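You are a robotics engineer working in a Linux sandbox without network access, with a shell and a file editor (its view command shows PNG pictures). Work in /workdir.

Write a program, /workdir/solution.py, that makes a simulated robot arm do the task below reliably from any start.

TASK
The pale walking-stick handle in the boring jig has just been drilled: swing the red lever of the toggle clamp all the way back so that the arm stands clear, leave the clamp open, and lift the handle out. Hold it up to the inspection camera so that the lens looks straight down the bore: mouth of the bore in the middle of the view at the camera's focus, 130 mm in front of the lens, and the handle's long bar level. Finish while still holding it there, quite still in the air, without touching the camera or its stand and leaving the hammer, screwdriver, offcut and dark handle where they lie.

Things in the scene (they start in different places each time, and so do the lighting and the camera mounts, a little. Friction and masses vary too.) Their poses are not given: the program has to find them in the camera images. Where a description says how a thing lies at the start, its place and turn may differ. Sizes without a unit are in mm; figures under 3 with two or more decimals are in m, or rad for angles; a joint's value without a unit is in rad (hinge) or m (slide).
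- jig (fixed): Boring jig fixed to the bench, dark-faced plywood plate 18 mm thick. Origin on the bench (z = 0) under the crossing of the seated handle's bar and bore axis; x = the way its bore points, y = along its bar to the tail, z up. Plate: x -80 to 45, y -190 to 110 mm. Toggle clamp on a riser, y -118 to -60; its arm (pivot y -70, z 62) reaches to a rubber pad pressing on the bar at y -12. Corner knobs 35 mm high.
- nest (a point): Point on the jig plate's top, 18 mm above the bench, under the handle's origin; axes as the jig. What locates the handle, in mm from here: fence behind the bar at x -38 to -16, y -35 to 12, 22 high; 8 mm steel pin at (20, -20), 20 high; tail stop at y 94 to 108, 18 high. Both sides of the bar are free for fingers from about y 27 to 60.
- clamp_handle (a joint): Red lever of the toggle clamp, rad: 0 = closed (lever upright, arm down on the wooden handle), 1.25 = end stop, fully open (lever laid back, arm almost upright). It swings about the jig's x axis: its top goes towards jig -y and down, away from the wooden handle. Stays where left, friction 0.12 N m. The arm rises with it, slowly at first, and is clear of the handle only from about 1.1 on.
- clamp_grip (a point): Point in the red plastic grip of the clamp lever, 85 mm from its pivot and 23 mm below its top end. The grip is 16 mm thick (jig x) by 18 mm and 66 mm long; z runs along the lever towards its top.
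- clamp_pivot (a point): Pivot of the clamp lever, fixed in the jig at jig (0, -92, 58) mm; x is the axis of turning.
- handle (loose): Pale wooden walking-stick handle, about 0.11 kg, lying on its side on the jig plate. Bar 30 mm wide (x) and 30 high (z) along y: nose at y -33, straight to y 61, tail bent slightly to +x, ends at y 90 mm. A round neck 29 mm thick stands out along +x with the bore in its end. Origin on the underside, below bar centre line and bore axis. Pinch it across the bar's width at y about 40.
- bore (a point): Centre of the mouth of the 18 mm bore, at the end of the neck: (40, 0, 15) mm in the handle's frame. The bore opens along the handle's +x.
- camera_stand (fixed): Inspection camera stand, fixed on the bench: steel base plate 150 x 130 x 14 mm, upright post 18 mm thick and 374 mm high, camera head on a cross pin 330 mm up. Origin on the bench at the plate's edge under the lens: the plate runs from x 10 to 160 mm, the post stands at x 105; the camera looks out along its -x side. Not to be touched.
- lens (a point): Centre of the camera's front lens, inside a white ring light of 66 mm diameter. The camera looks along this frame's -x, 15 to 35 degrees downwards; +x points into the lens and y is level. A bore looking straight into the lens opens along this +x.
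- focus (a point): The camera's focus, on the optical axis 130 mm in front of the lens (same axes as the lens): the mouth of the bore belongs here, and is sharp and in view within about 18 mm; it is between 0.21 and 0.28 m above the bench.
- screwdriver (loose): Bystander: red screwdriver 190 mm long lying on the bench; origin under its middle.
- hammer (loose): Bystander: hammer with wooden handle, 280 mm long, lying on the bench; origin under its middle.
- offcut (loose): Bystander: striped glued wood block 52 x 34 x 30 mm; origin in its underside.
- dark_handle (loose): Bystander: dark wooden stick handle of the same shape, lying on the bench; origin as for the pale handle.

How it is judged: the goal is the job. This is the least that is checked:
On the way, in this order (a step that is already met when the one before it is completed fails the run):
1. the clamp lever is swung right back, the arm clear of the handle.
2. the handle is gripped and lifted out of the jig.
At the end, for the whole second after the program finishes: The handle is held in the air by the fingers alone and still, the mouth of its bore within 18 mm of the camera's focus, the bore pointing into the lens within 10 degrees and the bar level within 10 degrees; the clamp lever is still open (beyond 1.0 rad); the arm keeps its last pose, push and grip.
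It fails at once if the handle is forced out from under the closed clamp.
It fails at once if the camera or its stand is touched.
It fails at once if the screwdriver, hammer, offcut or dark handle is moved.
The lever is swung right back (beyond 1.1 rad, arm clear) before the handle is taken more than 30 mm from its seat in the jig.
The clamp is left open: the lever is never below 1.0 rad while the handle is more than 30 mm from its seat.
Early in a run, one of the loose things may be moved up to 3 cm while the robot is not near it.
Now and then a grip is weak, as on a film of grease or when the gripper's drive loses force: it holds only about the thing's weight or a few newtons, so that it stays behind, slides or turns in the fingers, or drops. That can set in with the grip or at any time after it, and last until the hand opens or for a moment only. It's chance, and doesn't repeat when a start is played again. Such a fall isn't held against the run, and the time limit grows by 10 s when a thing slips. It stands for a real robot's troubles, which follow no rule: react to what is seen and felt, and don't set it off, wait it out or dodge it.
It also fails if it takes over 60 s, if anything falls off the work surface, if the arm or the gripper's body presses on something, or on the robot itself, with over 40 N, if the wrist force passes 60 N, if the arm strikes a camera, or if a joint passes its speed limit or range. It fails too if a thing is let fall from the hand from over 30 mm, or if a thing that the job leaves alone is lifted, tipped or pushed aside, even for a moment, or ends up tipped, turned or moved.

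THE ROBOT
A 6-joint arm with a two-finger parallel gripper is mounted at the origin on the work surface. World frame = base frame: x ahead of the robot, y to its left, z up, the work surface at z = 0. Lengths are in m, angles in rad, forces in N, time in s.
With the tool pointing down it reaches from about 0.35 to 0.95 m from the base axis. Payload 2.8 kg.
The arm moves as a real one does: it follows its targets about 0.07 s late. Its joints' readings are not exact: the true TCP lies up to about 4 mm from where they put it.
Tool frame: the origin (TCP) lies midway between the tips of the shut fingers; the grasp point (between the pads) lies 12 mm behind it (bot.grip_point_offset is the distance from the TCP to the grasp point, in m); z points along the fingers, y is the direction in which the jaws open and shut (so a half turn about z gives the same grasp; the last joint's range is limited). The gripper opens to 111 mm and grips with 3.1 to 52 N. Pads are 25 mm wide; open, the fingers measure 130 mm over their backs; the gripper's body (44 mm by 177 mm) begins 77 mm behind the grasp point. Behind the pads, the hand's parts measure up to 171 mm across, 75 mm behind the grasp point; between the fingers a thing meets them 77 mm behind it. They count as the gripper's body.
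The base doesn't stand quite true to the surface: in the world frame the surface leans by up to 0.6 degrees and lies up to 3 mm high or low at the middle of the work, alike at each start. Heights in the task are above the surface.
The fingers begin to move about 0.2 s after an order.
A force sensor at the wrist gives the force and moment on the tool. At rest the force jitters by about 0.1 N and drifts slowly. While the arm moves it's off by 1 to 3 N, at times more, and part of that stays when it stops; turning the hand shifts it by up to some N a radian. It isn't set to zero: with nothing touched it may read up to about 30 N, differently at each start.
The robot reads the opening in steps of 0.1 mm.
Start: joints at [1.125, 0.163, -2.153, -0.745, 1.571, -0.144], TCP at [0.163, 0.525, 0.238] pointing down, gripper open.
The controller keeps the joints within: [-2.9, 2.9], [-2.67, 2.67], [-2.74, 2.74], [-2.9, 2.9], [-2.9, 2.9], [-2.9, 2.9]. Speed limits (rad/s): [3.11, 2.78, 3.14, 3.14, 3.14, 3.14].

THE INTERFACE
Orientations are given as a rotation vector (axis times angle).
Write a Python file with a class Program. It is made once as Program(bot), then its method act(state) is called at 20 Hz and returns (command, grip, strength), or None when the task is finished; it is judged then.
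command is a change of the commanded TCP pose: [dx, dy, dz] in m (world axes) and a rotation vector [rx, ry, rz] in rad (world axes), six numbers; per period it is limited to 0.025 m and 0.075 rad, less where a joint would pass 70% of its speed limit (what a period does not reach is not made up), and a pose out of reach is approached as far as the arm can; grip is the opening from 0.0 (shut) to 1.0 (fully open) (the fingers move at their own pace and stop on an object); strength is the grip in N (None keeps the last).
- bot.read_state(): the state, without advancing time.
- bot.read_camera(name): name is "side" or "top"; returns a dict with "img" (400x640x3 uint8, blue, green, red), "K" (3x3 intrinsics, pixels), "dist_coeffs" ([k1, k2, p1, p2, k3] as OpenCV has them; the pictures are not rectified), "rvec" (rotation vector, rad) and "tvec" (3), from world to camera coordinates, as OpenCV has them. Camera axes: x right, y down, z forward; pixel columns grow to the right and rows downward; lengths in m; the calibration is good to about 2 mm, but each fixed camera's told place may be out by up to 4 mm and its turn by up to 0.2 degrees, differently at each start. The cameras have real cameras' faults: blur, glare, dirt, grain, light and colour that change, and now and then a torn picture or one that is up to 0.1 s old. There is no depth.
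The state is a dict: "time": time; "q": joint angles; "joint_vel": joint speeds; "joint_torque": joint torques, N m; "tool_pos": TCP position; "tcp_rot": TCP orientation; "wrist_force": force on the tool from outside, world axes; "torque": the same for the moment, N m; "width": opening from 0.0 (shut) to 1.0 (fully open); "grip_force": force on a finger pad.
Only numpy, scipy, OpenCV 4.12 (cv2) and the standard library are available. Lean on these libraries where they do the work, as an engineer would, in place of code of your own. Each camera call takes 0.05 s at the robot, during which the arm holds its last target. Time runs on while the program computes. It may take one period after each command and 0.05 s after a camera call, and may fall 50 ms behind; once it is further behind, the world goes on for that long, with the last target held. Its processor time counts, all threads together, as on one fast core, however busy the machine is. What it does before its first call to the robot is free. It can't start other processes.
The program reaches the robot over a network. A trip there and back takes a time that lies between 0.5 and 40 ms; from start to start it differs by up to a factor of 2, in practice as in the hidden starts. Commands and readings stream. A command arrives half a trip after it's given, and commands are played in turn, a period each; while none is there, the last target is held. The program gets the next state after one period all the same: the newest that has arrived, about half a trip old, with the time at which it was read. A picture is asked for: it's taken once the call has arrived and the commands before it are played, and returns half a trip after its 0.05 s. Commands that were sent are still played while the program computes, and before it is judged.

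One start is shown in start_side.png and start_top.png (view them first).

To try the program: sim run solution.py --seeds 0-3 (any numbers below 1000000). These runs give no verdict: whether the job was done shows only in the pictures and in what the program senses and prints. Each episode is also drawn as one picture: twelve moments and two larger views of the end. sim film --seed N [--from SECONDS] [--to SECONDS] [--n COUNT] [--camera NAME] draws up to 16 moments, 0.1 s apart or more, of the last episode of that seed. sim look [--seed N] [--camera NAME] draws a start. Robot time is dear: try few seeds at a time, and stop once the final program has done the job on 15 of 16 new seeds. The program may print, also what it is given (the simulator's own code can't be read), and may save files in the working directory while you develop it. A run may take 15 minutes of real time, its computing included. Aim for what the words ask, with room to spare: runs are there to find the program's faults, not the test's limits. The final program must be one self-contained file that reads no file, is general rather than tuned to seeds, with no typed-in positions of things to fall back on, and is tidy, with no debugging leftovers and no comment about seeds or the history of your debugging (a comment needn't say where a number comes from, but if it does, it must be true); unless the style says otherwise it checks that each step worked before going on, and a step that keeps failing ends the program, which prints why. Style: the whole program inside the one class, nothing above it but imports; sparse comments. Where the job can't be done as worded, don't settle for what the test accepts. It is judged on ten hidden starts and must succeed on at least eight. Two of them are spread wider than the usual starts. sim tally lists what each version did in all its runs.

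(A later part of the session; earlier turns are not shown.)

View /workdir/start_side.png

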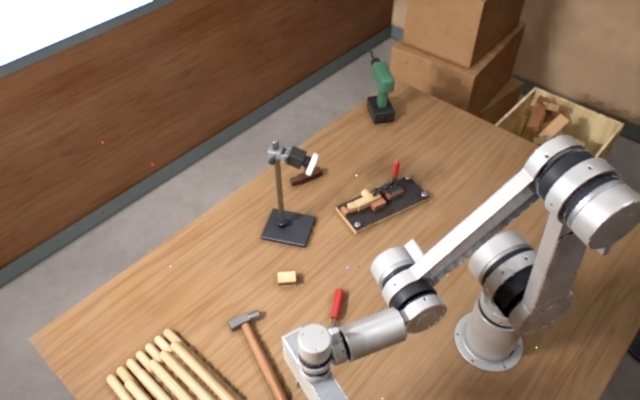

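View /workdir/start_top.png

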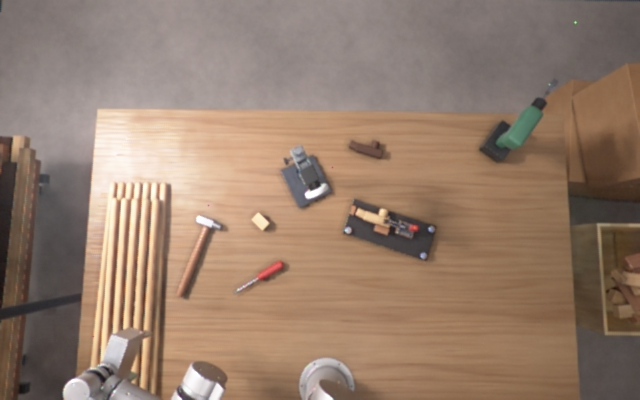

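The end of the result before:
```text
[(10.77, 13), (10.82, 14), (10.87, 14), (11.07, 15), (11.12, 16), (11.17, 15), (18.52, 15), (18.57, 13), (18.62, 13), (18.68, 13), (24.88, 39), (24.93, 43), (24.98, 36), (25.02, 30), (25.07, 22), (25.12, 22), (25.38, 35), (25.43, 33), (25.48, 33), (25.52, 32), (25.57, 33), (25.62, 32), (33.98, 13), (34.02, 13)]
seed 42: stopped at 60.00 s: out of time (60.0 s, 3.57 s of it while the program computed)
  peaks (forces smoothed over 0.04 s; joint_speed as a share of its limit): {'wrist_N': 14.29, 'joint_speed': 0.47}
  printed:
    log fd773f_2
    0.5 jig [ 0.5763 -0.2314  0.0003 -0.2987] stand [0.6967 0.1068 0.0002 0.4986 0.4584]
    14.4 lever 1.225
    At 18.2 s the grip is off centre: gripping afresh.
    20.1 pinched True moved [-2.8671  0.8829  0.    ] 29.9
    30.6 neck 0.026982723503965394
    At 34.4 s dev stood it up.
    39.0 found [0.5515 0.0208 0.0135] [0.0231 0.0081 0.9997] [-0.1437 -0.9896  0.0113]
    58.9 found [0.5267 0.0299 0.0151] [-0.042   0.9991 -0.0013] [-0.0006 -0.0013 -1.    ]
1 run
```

```bash
cd /workdir; cat -n solution.py; awk 'length>120{print FILENAME": "FNR": "length}' solution.py
```

```text
     1	from itertools import product
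     2	
     3	import cv2
     4	import numpy as np
     5	from scipy import sparse
     6	from scipy.optimize import minimize
     7	from scipy.spatial import KDTree
     8	from scipy.spatial.transform import Rotation
     9	
    10	
    11	class Program:
    12	    """Opens the toggle clamp, lifts the handle out and shows its bore to the inspection camera.
    13	
    14	    Things are located by fitting small solid models to both pictures. Poses are 4x4 matrices;
    15	    the handle's frame is put on the crossing of its bar's centre line and its bore axis.
    16	    """
    17	
    18	    class Failed(Exception):
    19	        pass
    20	
    21	    class Slipped(Exception):
    22	        pass
    23	
    24	    PAINT = dict(plate=(75, 72, 75), ply=(95, 140, 180), pale=(130, 190, 235), block=(85, 120, 180),
    25	                 red=(60, 55, 210), steel=(175, 170, 170), clamp=(85, 80, 85), base=(80, 72, 70),
    26	                 post=(85, 105, 125), alu=(175, 170, 165), body=(68, 70, 72), black=(35, 33, 35),
    27	                 ring=(245, 245, 250), hand=(200, 198, 200), arm=(215, 213, 215), finger=(85, 105, 110))
    28	    # Solids: paint, then x, y and z ranges in mm, then for a cylinder its axis.
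    29	    JIG = [("plate", (-80, 45), (-190, 110), (0, 18)),
    30	           ("steel", (-75, -55), (-185, -165), (22, 33), 2), ("steel", (20, 40), (-185, -165), (22, 33), 2),
    31	           ("steel", (-75, -55), (85, 105), (22, 33), 2), ("clamp", (16, 24), (-24, -16), (18, 38), 2),
    32	           ("block", (-38, -16), (-35, 12), (18, 40)), ("block", (-11, 21), (94, 108), (18, 36)),
    33	           ("block", (-22, 22), (-118, -60), (18, 38)), ("clamp", (-19, 19), (-114, -64), (38, 42))]
    34	    CLAMP_ARM = [("clamp", (-6, 6), (-5, 65), (-5, 5))]
    35	    LEVER = [("clamp", (-5, 5), (-6, 6), (-10, 42)), ("red", (-8, 8), (-9, 9), (42, 108), 2)]
    36	    BAR = [("pale", (-15, 15), (-33, 14), (-15, 15), 1, 1.2), ("pale", (-15, 15), (14, 61), (-15, 15), 1, 1.2),
    37	           ("pale", (15, 40), (-14.5, 14.5), (-14.5, 14.5), 0)]
    38	    TAIL = [("pale", (-12, 14), (0, 29), (-14, 14), 1, 1.2)]
    39	    STAND = [("base", (10, 160), (-65, 65), (0, 14)), ("black", (92, 118), (-13, 13), (14, 22), 2),
    40	             ("post", (96, 114), (-9, 9), (14, 315), 2), ("alu", (96, 114), (-9, 9), (345, 374), 2),
    41	             ("alu", (86, 124), (-17, 17), (315, 345)), ("alu", (62, 86), (-17, 17), (320, 340)),
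    42	             ("black", (96, 114), (33, 43), (321, 339), 1)]
    43	    HEAD = [("body", (-42, 2), (-20, 20), (-19, 19)), ("black", (-62, -42), (-16, 16), (-16, 16), 0),
    44	            ("ring", (-77, -62), (-32, 32), (-32, 32), 0), ("black", (-77.5, -77), (-15, 15), (-15, 15), 0)]
    45	    HAND = [("hand", (-22, 22), (-88.5, 88.5), (-180, -90)), ("arm", (-30, 30), (-30, 30), (-286, -180), 2),
    46	            *(("finger", (-12.5, 12.5), y, z) for y in ((15, 23), (-23, -15)) for z in ((-89, -20), (-20, 0)))]
    47	    HANDLE_BOX = [("pale", (-15, 40), (-33, 90), (-15, 15))]
    48	    OPEN_CLAMP = [("clamp", (-10, 10), (-85, -45), (40, 140)), ("red", (-10, 10), (-200, -85), (40, 105))]
    49	    SUB = 4
    50	
    51	    HEAD_PIN, PIN_TO_FOCUS = (0.0665, 0, 0.331), 0.206
    52	    SEAT, BORE = (0, 0, 0.033), (0.040, 0, 0)
    53	    JAWS, BAR_WIDTH = 0.111, 0.030
    54	    GRASP_Y, GRASP_DEPTH, GRIP = 0.037, 0.006, 45.0
    55	    LAST_REGRASP = 44.0
    56	    SHOULDER, UPPER_ARM, FOREARM, LINK, OFFSET, TOOL = 0.2974, 0.4162, 0.3506, 0.2192, 0.0791, 0.2319
    57	    LIMITS = np.array([2.9, 2.67, 2.74, 2.9, 2.9, 2.9]) - 0.01
    58	    CELL, MAP_CORNER, MAP_SIZE = 0.005, np.array([0.15, -0.75]), (190, 300)
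    59	
    60	    def __init__(self, bot):
    61	        cv2.setNumThreads(1)
    62	        self.bot = bot
    63	        self.opening, self.strength, self.holding = self.JAWS, 20.0, False
    64	        self.shifts = np.zeros((2, 2))
    65	        self.colours = np.array(list(self.PAINT.values()), float)
    66	        self.parts = {name: self.join(*(self.solid(*s) for s in getattr(self, name)))
    67	                      for name in ("JIG", "CLAMP_ARM", "LEVER", "BAR", "TAIL", "STAND", "HEAD", "HAND")}
    68	        self.handle = self.join(self.parts["BAR"], self.place("TAIL", self.pose((0, 0.061, 0), (0, 0, -0.16))))
    69	        self.hull = self.box_points(self.HAND, np.eye(4), 20)
    70	        self.cells = self.MAP_CORNER + self.CELL * np.indices(self.MAP_SIZE).T
    71	        self.down = self.pose(turn=(np.pi, 0, 0))
    72	        self.script = self.job()
    73	
    74	    def act(self, state):
    75	        self.state = state
    76	        try:
    77	            return next(self.script), self.opening / self.JAWS, self.strength
    78	        except StopIteration:
    79	            return None
    80	        except self.Failed as why:
    81	            print(f"Stopped: {why}.")
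    82	            return None
    83	
    84	    # The job
    85	
    86	    def job(self):
    87	        home = self.target = self.tool()
    88	        self.survey()
    89	        yield from self.open_clamp()
    90	        handle = self.seat
    91	        for attempt in range(5):
    92	            try:
    93	                if attempt:
    94	                    handle = yield from self.recover(home)
    95	                yield from self.pick(handle)
    96	                yield from self.present()
    97	                return
    98	            except self.Slipped as why:
    99	                print(f"At {self.state['time']:.1f} s {why}.")
   100	                self.holding = False
   101	        raise self.Failed("the handle keeps slipping")
   102	
   103	    def survey(self):
   104	        for _ in range(3):
   105	            views = self.look(3)
   106	            jig, _, jig_match = self.find_fixture(views, self.jig_model, self.JIG[0], [], [], [])
   107	            stand, shifts, stand_match = self.find_fixture(views, self.stand_model, self.STAND[0],
   108	                                                           [0.44], [0.03], [0.3])
   109	            if jig_match > 0.42 and stand_match > 0.5:
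   110	                break
   111	        else:
   112	            raise self.Failed("the jig or the camera stand cannot be found")
   113	        self.shifts = shifts
   114	        self.jig_fit, self.stand_fit = jig, stand
   115	        self.jig, self.stand = self.upright(jig), self.upright(stand)
   116	        self.seat = self.jig @ self.pose(self.SEAT)
   117	        self.first_views = self.without_handle(list(map(self.shifted, views, shifts)))
   118	        head = self.stand @ self.pose(self.HEAD_PIN, (0, -np.clip(stand[4], *np.radians([15, 35])), 0))
   119	        self.focus = head @ self.pose((-self.PIN_TO_FOCUS, 0, 0))
   120	        self.stand_points = np.vstack([self.box_points(self.STAND, self.stand), self.box_points(self.HEAD, head)])
   121	        self.obstacles = KDTree(self.stand_points), KDTree(self.box_points(self.OPEN_CLAMP, self.jig))
   122	
   123	    def lever_pose(self, angle, gap=0.0):
   124	        """Pose of the shut fingers with their lower edge on the front of the lever's grip."""
   125	        edge = self.pose((0, -0.092, 0.058), (angle, 0, 0)) @ (0, 0.009 + gap, 0.085, 1)
   126	        return self.jig @ self.pose(edge[:3] + (0, 0.0095, 0)) @ self.down
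   127	
   128	    def open_clamp(self):
   129	        angle = 0.0
   130	        for _ in range(3):
   131	            self.opening, self.strength = 0.0, 20.0
   132	            start = self.lever_pose(angle, 0.014)
   133	            yield from self.travel(self.raised(start, 0.06))
   134	            yield from self.line(start, 0.15)
   135	            yield from self.wait(0.2)
   136	            yield from self.line(self.lever_pose(angle), 0.06)
   137	            forces, stopped = [self.force()] * 6, False
   138	            while angle < 1.4 and not stopped:
   139	                angle += np.interp(angle, (0.9, 1.12), (0.035, 0.004))
   140	                yield from self.step(self.lever_pose(angle))
   141	                forces.append(self.force())
   142	                stopped = np.linalg.norm(forces[-1] - forces[-6]) > (6 if angle > 1.08 else 20)
   143	            yield from self.step(self.lever_pose(angle, 0.004))
   144	            yield from self.line(self.raised(self.target, 0.02), 0.15)
   145	            self.backdrop = self.without_handle(self.look(2))
   146	            yield from self.line(self.at_height(0.19), 0.25)
   147	            self.opening = 0.056
   148	            yield from self.travel(self.overhead(self.grasp(self.seat)))
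   149	            seen = self.lever_angle()
   150	            if stopped and angle > 1.13 and seen > 0.6:
   151	                return
   152	            angle = np.clip(seen - 0.3, 0, 0.8)
   153	        raise self.Failed("the clamp does not open")
   154	
   155	    def pick(self, handle):
   156	        seated, grasp = handle is self.seat, self.grasp(handle)
   157	        yield from self.descend(grasp, 0.05 if seated else 0.02)
   158	        square = yield from self.pinch()
   159	        self.in_hand, self.holding = self.centred(np.linalg.inv(self.tool()) @ handle), True
   160	        resting = self.target
   161	        yield from self.line(self.raised(resting, 0.035), 0.1)
   162	        if not self.firm():
   163	            self.strength = 8.0
   164	            yield from self.line(self.raised(resting, 0.002), 0.04, guard=6)
   165	            raise self.Slipped("the grip weakened and the handle was put back")
   166	        away = self.pose(self.jig[:3, 1] * (0.015 if seated else 0))
   167	        yield from self.line(self.overhead(away @ self.target), 0.25)
   168	        if not square:
   169	            yield from self.set_down(0.3)
   170	            raise self.Slipped("the handle was caught askew and was laid down")
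   171	
   172	    def descend(self, grasp, speed):
   173	        if self.clearance(grasp)[0] < 0.015:
   174	            raise self.Failed("the handle lies too near the camera stand")
   175	        above = grasp @ self.pose((0, 0, -0.035))
   176	        self.opening = 0.056
   177	        yield from self.travel(self.overhead(above))
   178	        yield from self.line(above, 0.22)
   179	        yield from self.line(grasp, speed, guard=6)
   180	        yield from self.wait(0.15)
   181	
   182	    def firm(self):
   183	        return self.state["grip_force"] > self.GRIP / 2
   184	
   185	    @staticmethod
   186	    def centred(in_hand):
   187	        """The pads square the bar up and centre it between them."""
   188	        x = np.array([0, np.sign(in_hand[1, 0]), 0])
   189	        y = in_hand[:3, 1] * (1, 0, 1)
   190	        y /= np.linalg.norm(y)
   191	        out = np.eye(4)
   192	        out[:3] = np.c_[x, y, np.cross(x, y), in_hand[:3, 3] * (1, 0, 1)]
   193	        return out
   194	
   195	    def pinch(self):
   196	        """Grips, afresh if the grip is weak or off centre. Returns whether the pads lie flat on the bar."""
   197	        axis = self.target[:3, 1]
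   198	        for tries_left in (3, 2, 1, 0):
   199	            rest = self.force()
   200	            self.opening, self.strength = 0.0, 8.0
   201	            yield from self.wait(0.65)
   202	            if not 0.024 < self.width() < 0.048:
   203	                raise self.Slipped("the fingers did not close on the bar")
   204	            if abs((self.force() - rest) @ axis) < 6:
   205	                self.strength = self.GRIP
   206	                yield from self.wait(0.35)
   207	            push, excess = (self.force() - rest) @ axis, abs(self.width() - self.BAR_WIDTH)
   208	            settled = abs(push) < 6 and not 0.001 < excess < 0.006
   209	            if self.firm() and (settled or not tries_left):
   210	                return excess < 0.002
   211	            print(f"At {self.state['time']:.1f} s the grip is {'weak' if settled else 'off centre'}: gripping afresh.")
   212	            self.opening, self.strength = self.width() + 0.018, 20.0
   213	            yield from self.wait(0.35)
   214	            yield from self.line(self.pose(0.003 * np.sign(push) * (abs(push) > 2) * axis) @ self.target, 0.05)
   215	            yield from self.wait(0.15)
   216	        raise self.Slipped("the grip did not build up")
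   217	
   218	    def present(self):
   219	        """The cameras see little of a slip at the focus, so a doubt there is settled side-on."""
   220	        allowed, aim = np.array([0.008, np.radians(8)]), self.focus
   221	        for _ in range(5):
   222	            yield from self.travel(self.showing(self.in_hand, aim))
   223	            yield from self.wait(0.2)
   224	            slip, _, bore = self.look_at_hand()
   225	            yield from self.wait(0.05)
   226	            if not self.firm():
   227	                break
   228	            miss, trimmed = self.focus[:3, 3] - bore, aim is not self.focus
   229	            if np.all(slip < allowed) and np.linalg.norm(miss) < (0.010 if trimmed else 0.004):
   230	                print(f"Holding the handle, its bore seen {1000 * np.linalg.norm(miss):.0f} mm from the focus.")
   231	                return
   232	            aim = self.pose(np.clip(aim[:3, 3] - self.focus[:3, 3] + 0.75 * miss, -0.008, 0.008)) @ self.focus
   233	            if np.all(slip < allowed):
   234	                continue
   235	            allowed = np.maximum(allowed, slip + (0.008, np.radians(10)))
   236	            yield from self.travel(self.side_on())
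   237	            yield from self.wait(0.2)
   238	            slip, seen, _ = self.look_at_hand(sceptical=True)
   239	            if np.any(slip > (0.010, np.radians(6.5))):
   240	                if self.state["time"] < self.LAST_REGRASP or slip[1] > np.radians(40):
   241	                    break
   242	                self.in_hand, allowed, aim = seen, np.array([0.012, np.radians(15)]), self.focus
   243	        yield from self.set_down(slip[1])
   244	        raise self.Slipped("the handle was not held well and was laid down")
   245	
   246	    def side_on(self):
   247	        """Upright tool pose with the bar across the side camera's line of sight and the bore turned away."""
   248	        at = self.target[:3, 3]
   249	        dx, dy, _ = at - self.first_views[1]["eye"]
   250	        yaw = np.arctan2(dy, dx) + np.pi / 2 * np.sign(self.in_hand[1, 0])
   251	        return self.pose((at[0], at[1], 0.18), (0, 0, yaw)) @ self.down
   252	
   253	    def showing(self, in_hand, aim):
   254	        """Tool pose with the bore at aim, either face of the handle up; tilted a little less if out of reach."""
   255	        held = self.pose(np.negative(self.BORE), (np.pi * (in_hand[2, 2] > 0), 0, 0)) @ np.linalg.inv(in_hand)
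   256	        poses = [aim @ self.pose(turn=(0, less, 0)) @ held for less in np.radians(range(7))]
   257	        return next(filter(self.reachable, poses), poses[0])
< truncated lines 258-634 >
...s=2)) + 30
   635	            total += np.log1p((error ** 2).sum(axis=1) / (4 * noise)).sum()
   636	        return total
   637	
   638	    def equations(self, view, meshes, shift, blur):
   639	        """Robust normal equations for the model's parameters and the picture's shift, with the colours eliminated."""
   640	        mesh = meshes[0]
   641	        view = self.shifted(self.crop(view, mesh[0]), shift)
   642	        ids = self.raster(view, mesh)
   643	        back, near = self.behind(view, ids), self.covered(ids, 3)
   644	        img, back = (cv2.GaussianBlur(x, (0, 0), blur) for x in (view["img"], back))
   645	        blur = np.hypot(blur, 0.7)
   646	        on_faces, tints = self.tints(mesh, ids, blur)
   647	        tints, error = tints[near], (img - self.paint(ids, self.shade(mesh), back, blur))[near]
   648	        weight = np.ones((len(error), 1), np.float32)
   649	        for _ in range(3):
   650	            solve = np.linalg.inv((tints * weight).T @ tints + 0.5 * np.eye(tints.shape[1])) @ (tints * weight).T
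   651	            residual = error - tints @ (solve @ error)
   652	            square = (residual ** 2).sum(1, keepdims=True)
   653	            noise = np.median(square) + 30
   654	            weight = 1 / (1 + square / (6 * noise))
   655	        colours = self.shade(mesh) + on_faces @ (solve @ error)
   656	        drawn = [self.paint(self.raster(view, m), colours, back, blur) for m in meshes[1:]]
   657	        drawn += [self.paint(self.raster(self.shifted(view, sign * d), mesh), colours, back, blur)
   658	                  for d in np.eye(2) for sign in (1, -1)]
   659	        slopes = np.stack([(a - b)[near] / 2 for a, b in zip(drawn[::2], drawn[1::2])], -1)
   660	        unexplained = slopes - (tints @ (solve @ slopes.reshape(len(error), -1))).reshape(slopes.shape)
   661	        # Neighbouring pixels err together, so each counts for little against the priors.
   662	        weighted = (slopes * weight[..., None]).reshape(-1, slopes.shape[2]) / (400 * noise)
   663	        return weighted.T @ unexplained.reshape(weighted.shape), weighted.T @ residual.ravel()
   664	
   665	    @staticmethod
   666	    def climb(score, start, moves):
   667	        """Coarse search for the best score, from start along the given moves."""
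   668	        n = len(moves)
   669	        options = dict(initial_simplex=np.vstack([np.zeros(n), np.eye(n)]), xatol=0.15, fatol=np.inf, maxfev=20 * n)
   670	        return start + minimize(lambda u: -score(start + u @ moves), np.zeros(n), method="Nelder-Mead", options=options).x @ moves
   671	
   672	    def fit(self, views, model, start, step, spread, slack=1.0, blurs=(1.5, 1, 0.6, 0.6, 0.5, 0.5)):
   673	        """Gauss-Newton fit of model(p); each picture may shift by about slack pixels for its calibration error."""
   674	        n, extra = len(start), 2 * len(views)
   675	        step, start = np.r_[step, np.ones(extra)], np.r_[start, np.zeros(extra)]
   676	        prior = (step / np.r_[spread, np.full(extra, slack)]) ** 2
   677	        x = start.copy()
   678	        for blur in blurs:
   679	            meshes = [model(x[:n])] + [model(x[:n] + sign * d) for d in np.diag(step[:n]) for sign in (1, -1)]
   680	            lhs, rhs = np.diag(prior), prior * (start - x) / step
   681	            for k, view in enumerate(views):
   682	                rows = np.r_[:n, n + 2 * k, n + 2 * k + 1]
   683	                a, b = self.equations(view, meshes, x[rows[n:]], blur)
   684	                lhs[np.ix_(rows, rows)] += a
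   685	                rhs[rows] += b
   686	            x += step * np.clip(np.linalg.solve(lhs, rhs), -4, 4)
   687	        return x[:n], x[n:].reshape(-1, 2)
   688	
   689	    def plan_view(self, view, img, z):
   690	        grid = np.array([[self.CELL, 0, self.MAP_CORNER[0]], [0, self.CELL, self.MAP_CORNER[1]], [0, 0, z], [0, 0, 1]])
   691	        return cv2.warpPerspective(img, view["P"] @ grid, self.MAP_SIZE, borderMode=cv2.BORDER_REPLICATE,
   692	                                   flags=cv2.INTER_LINEAR | cv2.WARP_INVERSE_MAP)
   693	
   694	    def rectangles(self, plan, size, count):
   695	        """Centres and yaws of the rectangles of a given size that stand out most in a plan view."""
   696	        half = np.array(size) / 2
   697	        r = int(np.hypot(*half) / self.CELL) + 6
   698	        x, y = np.mgrid[-r:r + 1, -r:r + 1][::-1] * self.CELL
   699	        yaws, scores = np.arange(0, np.pi, np.pi / 30), []
   700	        for a in yaws:
   701	            out = np.maximum(abs(x * np.cos(a) + y * np.sin(a)) - half[0], abs(y * np.cos(a) - x * np.sin(a)) - half[1])
   702	            inside, outside = (out < 0) & (out > -0.025), (out > 0) & (out < 0.02)
   703	            scores.append(cv2.filter2D(plan, -1, inside / inside.sum() - outside / outside.sum()))
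   704	        scores = np.array(scores)
   705	        best = np.where(np.linalg.norm(self.cells, axis=2) < 0.95, scores.max(0), scores.min())
   706	        for _ in range(count):
   707	            column, row = cv2.minMaxLoc(best)[3]
   708	            yield self.cells[row, column], yaws[scores[:, row, column].argmax()]
   709	            cv2.circle(best, (column, row), int(half.min() / self.CELL), float(best.min()), -1)
   710	
   711	    def find_fixture(self, views, model, plate, start, step, spread):
   712	        """Finds a grey plate on the wooden bench and fits the whole model on it."""
   713	        box = np.array(plate[1:]) / 1000
   714	        grey = 0
   715	        for view in views:
   716	            plan = np.log(self.plan_view(view, view["img"], box[2, 1]) + 20) @ (0.6, 0, -1)
   717	            plan -= cv2.blur(plan, (61, 61))
   718	            grey += np.tanh(plan / np.sqrt(cv2.blur(plan ** 2, (61, 61)) + 0.001) / 1.5)
   719	        guesses = [np.r_[centre - self.pose(turn=(0, 0, yaw))[:2, :2] @ box[:2].mean(1), 0, yaw, start]
   720	                   for centre, side in self.rectangles(grey, np.ptp(box[:2], axis=1), 4)
   721	                   for yaw in side + np.pi / 2 * np.arange(-2, 2)]
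   722	        step, refined = np.array([0.0015, 0.0015, 0.002, 0.015, *step]), []
   723	
   724	        def score(p):
   725	            return self.match(views, model(p))
   726	
   727	        for guess in sorted(guesses, key=score, reverse=True)[:5]:
   728	            refined.append(self.climb(score, guess, np.delete(np.diag(5 * step), 2, axis=0)))
   729	            if score(refined[-1]) > 0.6:
   730	                break
   731	        p, shifts = self.fit(views, model, max(refined, key=score), step, [0.05, 0.05, 0.003, 1, *spread])
   732	        return p, shifts, self.match(map(self.shifted, views, shifts), model(p))
   733	
   734	    def lever_angle(self):
   735	        views = self.look(1)
   736	        angles = np.arange(0, 1.3, 0.025)
   737	        grip = np.array([(self.jig @ self.pose((0, -0.092, 0.058), (a, 0, 0)))[:3] @ np.array([(0, 0, r, 1) for r in np.linspace(0.045, 0.105, 9)]).T
   738	                         for a in angles]).transpose(0, 2, 1)
   739	        score = 0
   740	        for view in views:
   741	            b, g, r = cv2.split(np.log(cv2.GaussianBlur(view["img"], (0, 0), 1) + 20))
   742	            red = r - 2 * g + b
   743	            uv = np.float32(self.project(view, grip))
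   744	            score += np.clip(cv2.remap(red - np.median(red[130:300, 200:440]), uv, None, cv2.INTER_LINEAR), 0, None).mean(1)
   745	        return angles[np.argmax(score)]
   746	
   747	    def without_handle(self, views):
   748	        """Paints the seated handle out, so that the views can serve as backgrounds."""
   749	        jig = self.jig_model(self.jig_fit)
   750	        pale = np.r_[False, jig[3] == list(self.PAINT).index("pale")]
   751	        for view in views:
   752	            part = self.crop(view, self.place(self.handle, self.seat)[0])
   753	            part["img"][self.covered(pale[self.raster(part, jig)], 1)] = np.percentile(part["img"], 25, axis=(0, 1))
   754	        return views
   755	
   756	    def look_at_hand(self, sceptical=False):
   757	        """The handle's slide and turn between the pads, its pose in the hand, and where the bore is seen."""
   758	        views, tool = self.look(3), self.tool()
   759	        hand, pads = self.place("HAND", tool), self.pose((0, 0, -0.01))
   760	        sense = np.sign(self.in_hand[0, 1])
   761	
   762	        def moved(p):
   763	            turn = pads @ self.pose(turn=(0, sense * p[2], 0)) @ np.linalg.inv(pads)
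   764	            return self.pose((p[0], 0, p[1])) @ turn @ self.in_hand
   765	
   766	        def model(p):
   767	            return self.join(hand, self.place(self.handle, tool @ moved(p)))
   768	
   769	        def score(p):
   770	            against_gravity = 10 * (p[0] ** 2 + min(p[1], 0) ** 2) / 0.003 ** 2
   771	            any_slip = 25 * sceptical * np.log1p((p[1] / 0.004) ** 2 + (p[2] / 0.1) ** 2)
   772	            return -self.misfit(views, model(p)) - against_gravity - any_slip
   773	
   774	        reach = self.box_points([("pale", (-80, 80), (-50, 50), (-40, 70))], tool, 200)
   775	        views = [self.against(view, earlier, np.vstack([reach, self.box_points(self.HAND[:1], tool, 200)]), hand)
   776	                 for view, earlier in zip(views, self.backdrop)]
   777	        p, shifts = self.fit(views, model, np.zeros(3), [0.002, 0.002, 0.05], [0.01, 0.01, 0.2], slack=1.5)
   778	        bore = (tool @ moved(p * (1, 1, 0)) @ self.pose(self.BORE))[:3, 3]
   779	        pixels = [(self.project(view, bore) + shift)[:, None] for view, shift in zip(views, shifts)]
   780	        bore = cv2.triangulatePoints(*(view["P"] for view in views), *pixels).ravel()
   781	        views = [self.crop(view, reach, 0) for view in map(self.shifted, views, shifts)]
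   782	        guesses = [np.array([along, down, turn]) for turn in np.radians([-10, 0, 10, 20, 30, 45, 60, 75, 90])
   783	                   for along, down in ((0, 0), (0, 0.008), (0.004, 0.002), (-0.004, 0.002))]
   784	        p = self.climb(score, max(guesses, key=score), np.diag([0.004, 0.004, 0.1]))
   785	        return np.array([np.hypot(*p[:2]), abs(p[2])]), moved(p), bore[:3] / bore[3]
   786	
   787	    def free_spot(self):
   788	        """A bare patch of bench within easy reach, as near to the hand as there is one."""
   789	        bare = 1
   790	        for view in self.first_views:
   791	            plan = np.log(self.plan_view(view, cv2.GaussianBlur(view["img"], (0, 0), 1), 0.01) + 20)
   792	            plan = np.uint8(np.clip(110 * (plan - 3.5), 0, 255))
   793	            odd = cv2.absdiff(plan, cv2.medianBlur(plan, 31)).max(axis=2)
   794	            bare &= odd < np.clip(3.0 * cv2.medianBlur(odd, 41) + 3, 0, 22)
   795	        _, blobs, stats, _ = cv2.connectedComponentsWithStats(np.uint8(1 - bare))
   796	        bare = np.uint8(bare | (stats[blobs, cv2.CC_STAT_AREA] < 20))
   797	        room = cv2.distanceTransform(bare, cv2.DIST_L2, 5).ravel() * self.CELL
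   798	        spots = self.cells.reshape(-1, 2)
   799	        radius = np.linalg.norm(spots, axis=1)
   800	        usable = (radius > 0.45) & (radius < 0.75) & (spots[:, 0] > 0.3)
   801	        usable[usable] = KDTree(self.stand_points[:, :2]).query(spots[usable])[0] > 0.16
   802	        score = np.minimum(room, 0.125) - 0.05 * np.linalg.norm(spots - self.target[:2, 3], axis=1)
   803	        return spots[usable][score[usable].argmax()]
   804	
   805	    def find_handle(self):
   806	        """Looks for a bar that has grown lighter since the start, and works out how it lies."""
   807	        for _ in range(3):
   808	            views, gains = self.look(3), []
   809	            for view, earlier in zip(views, self.first_views):
   810	                gain = cv2.GaussianBlur(np.log(view["img"] + 20) - np.log(earlier["img"] + 20), (0, 0), 1).mean(axis=2)
   811	                gain -= cv2.blur(np.clip(gain, *(np.median(gain) + (-0.1, 0.1))), (41, 41))
   812	                gains.append(np.tanh(np.maximum(gain, 0) / (2 * cv2.blur(np.minimum(abs(gain), 0.1), (41, 41)) + 0.01)))
   813	            places = [(self.seat @ (0, 0.028, 0, 1), self.jig_fit[3])]
   814	            for z in (0.015, 0.033):
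   815	                plan = sum(self.plan_view(view, gain, z + 0.012) for view, gain in zip(views, gains))
   816	                places += [((*xy, z), yaw) for xy, yaw in self.rectangles(plan, (0.03, 0.12), 2)]
   817	            score, handle = max((self.lie_of_handle(views, *place) for place in places), key=lambda found: found[0])
   818	            if score > 0.45:
   819	                shift, turn = self.difference(handle, self.seat)
   820	                return self.seat if shift < 0.010 and turn < 0.12 else handle
   821	        raise self.Failed("the handle cannot be found")
   822	
   823	    def lie_of_handle(self, views, centre, yaw):
   824	        """Score and pose of the handle that best explains the pictures around a place."""
   825	        around = self.box_points([("pale", (-90, 90), (-90, 90), (-20, 50))], self.pose(centre[:3]), 200)
   826	        views = [self.against(view, earlier, around) for view, earlier in zip(views, self.first_views)]
   827	        off_jig = KDTree(self.box_points(self.JIG[:1], self.jig)[:, :2]).query(centre[:2])[0]
   828	        height, firmness = 0.033 if off_jig < 0.012 else 0.015, 0.002 if off_jig < 0.06 else 0.03
   829	        rests = [self.pose(turn=(0, roll, 0)) for roll in (0, np.pi, -np.pi / 2)]
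   830	        rests.append(self.pose((0, 0, 0.016), (-0.3, 0, 0)) @ self.pose(turn=(0, np.pi / 2, 0)))
   831	        if off_jig < 0.06:
   832	            rests += [self.pose((0, 0, 0.012), (-0.15, 0, 0)) @ self.pose(turn=(0, roll, 0))
   833	                      for roll in (0, 0.65, np.pi - 0.65, np.pi)]
   834	
   835	        def posed(p, rest):
   836	            return self.upright(p) @ self.pose(turn=(p[4], p[5], 0)) @ rest @ self.pose((0, -0.028, 0))
   837	
   838	        def score(p, rest):
   839	            odd = ((p[2] - height) / 0.005) ** 2 + (p[4] / 0.1) ** 2 + (p[5] / 0.06) ** 2
   840	            return self.match(views, self.place(self.handle, posed(p, rest))) - firmness * odd
   841	
   842	        moves = np.diag([0.006, 0.006, 0.006, 0.1, 0.12, 0.12])
   843	        tries = [(np.r_[centre[:2], height, yaw + turn, 0, 0], rest) for turn in (0, np.pi) for rest in rests]
   844	        tries.sort(key=lambda t: -score(*t))
   845	        if score(*tries[0]) > 0.3:
   846	            tries = [(self.climb(lambda p: score(p, rest), p, moves[[0, 1, 3]]), rest) for p, rest in tries[:3]]
   847	            p, rest = max(tries, key=lambda t: score(*t))
   848	            tries = [(self.climb(lambda p: score(p, rest), p, moves), rest)]
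   849	        return score(*tries[0]), posed(*tries[0])
solution.py: 489: 121
solution.py: 670: 130
solution.py: 737: 149
solution.py: 744: 124
```

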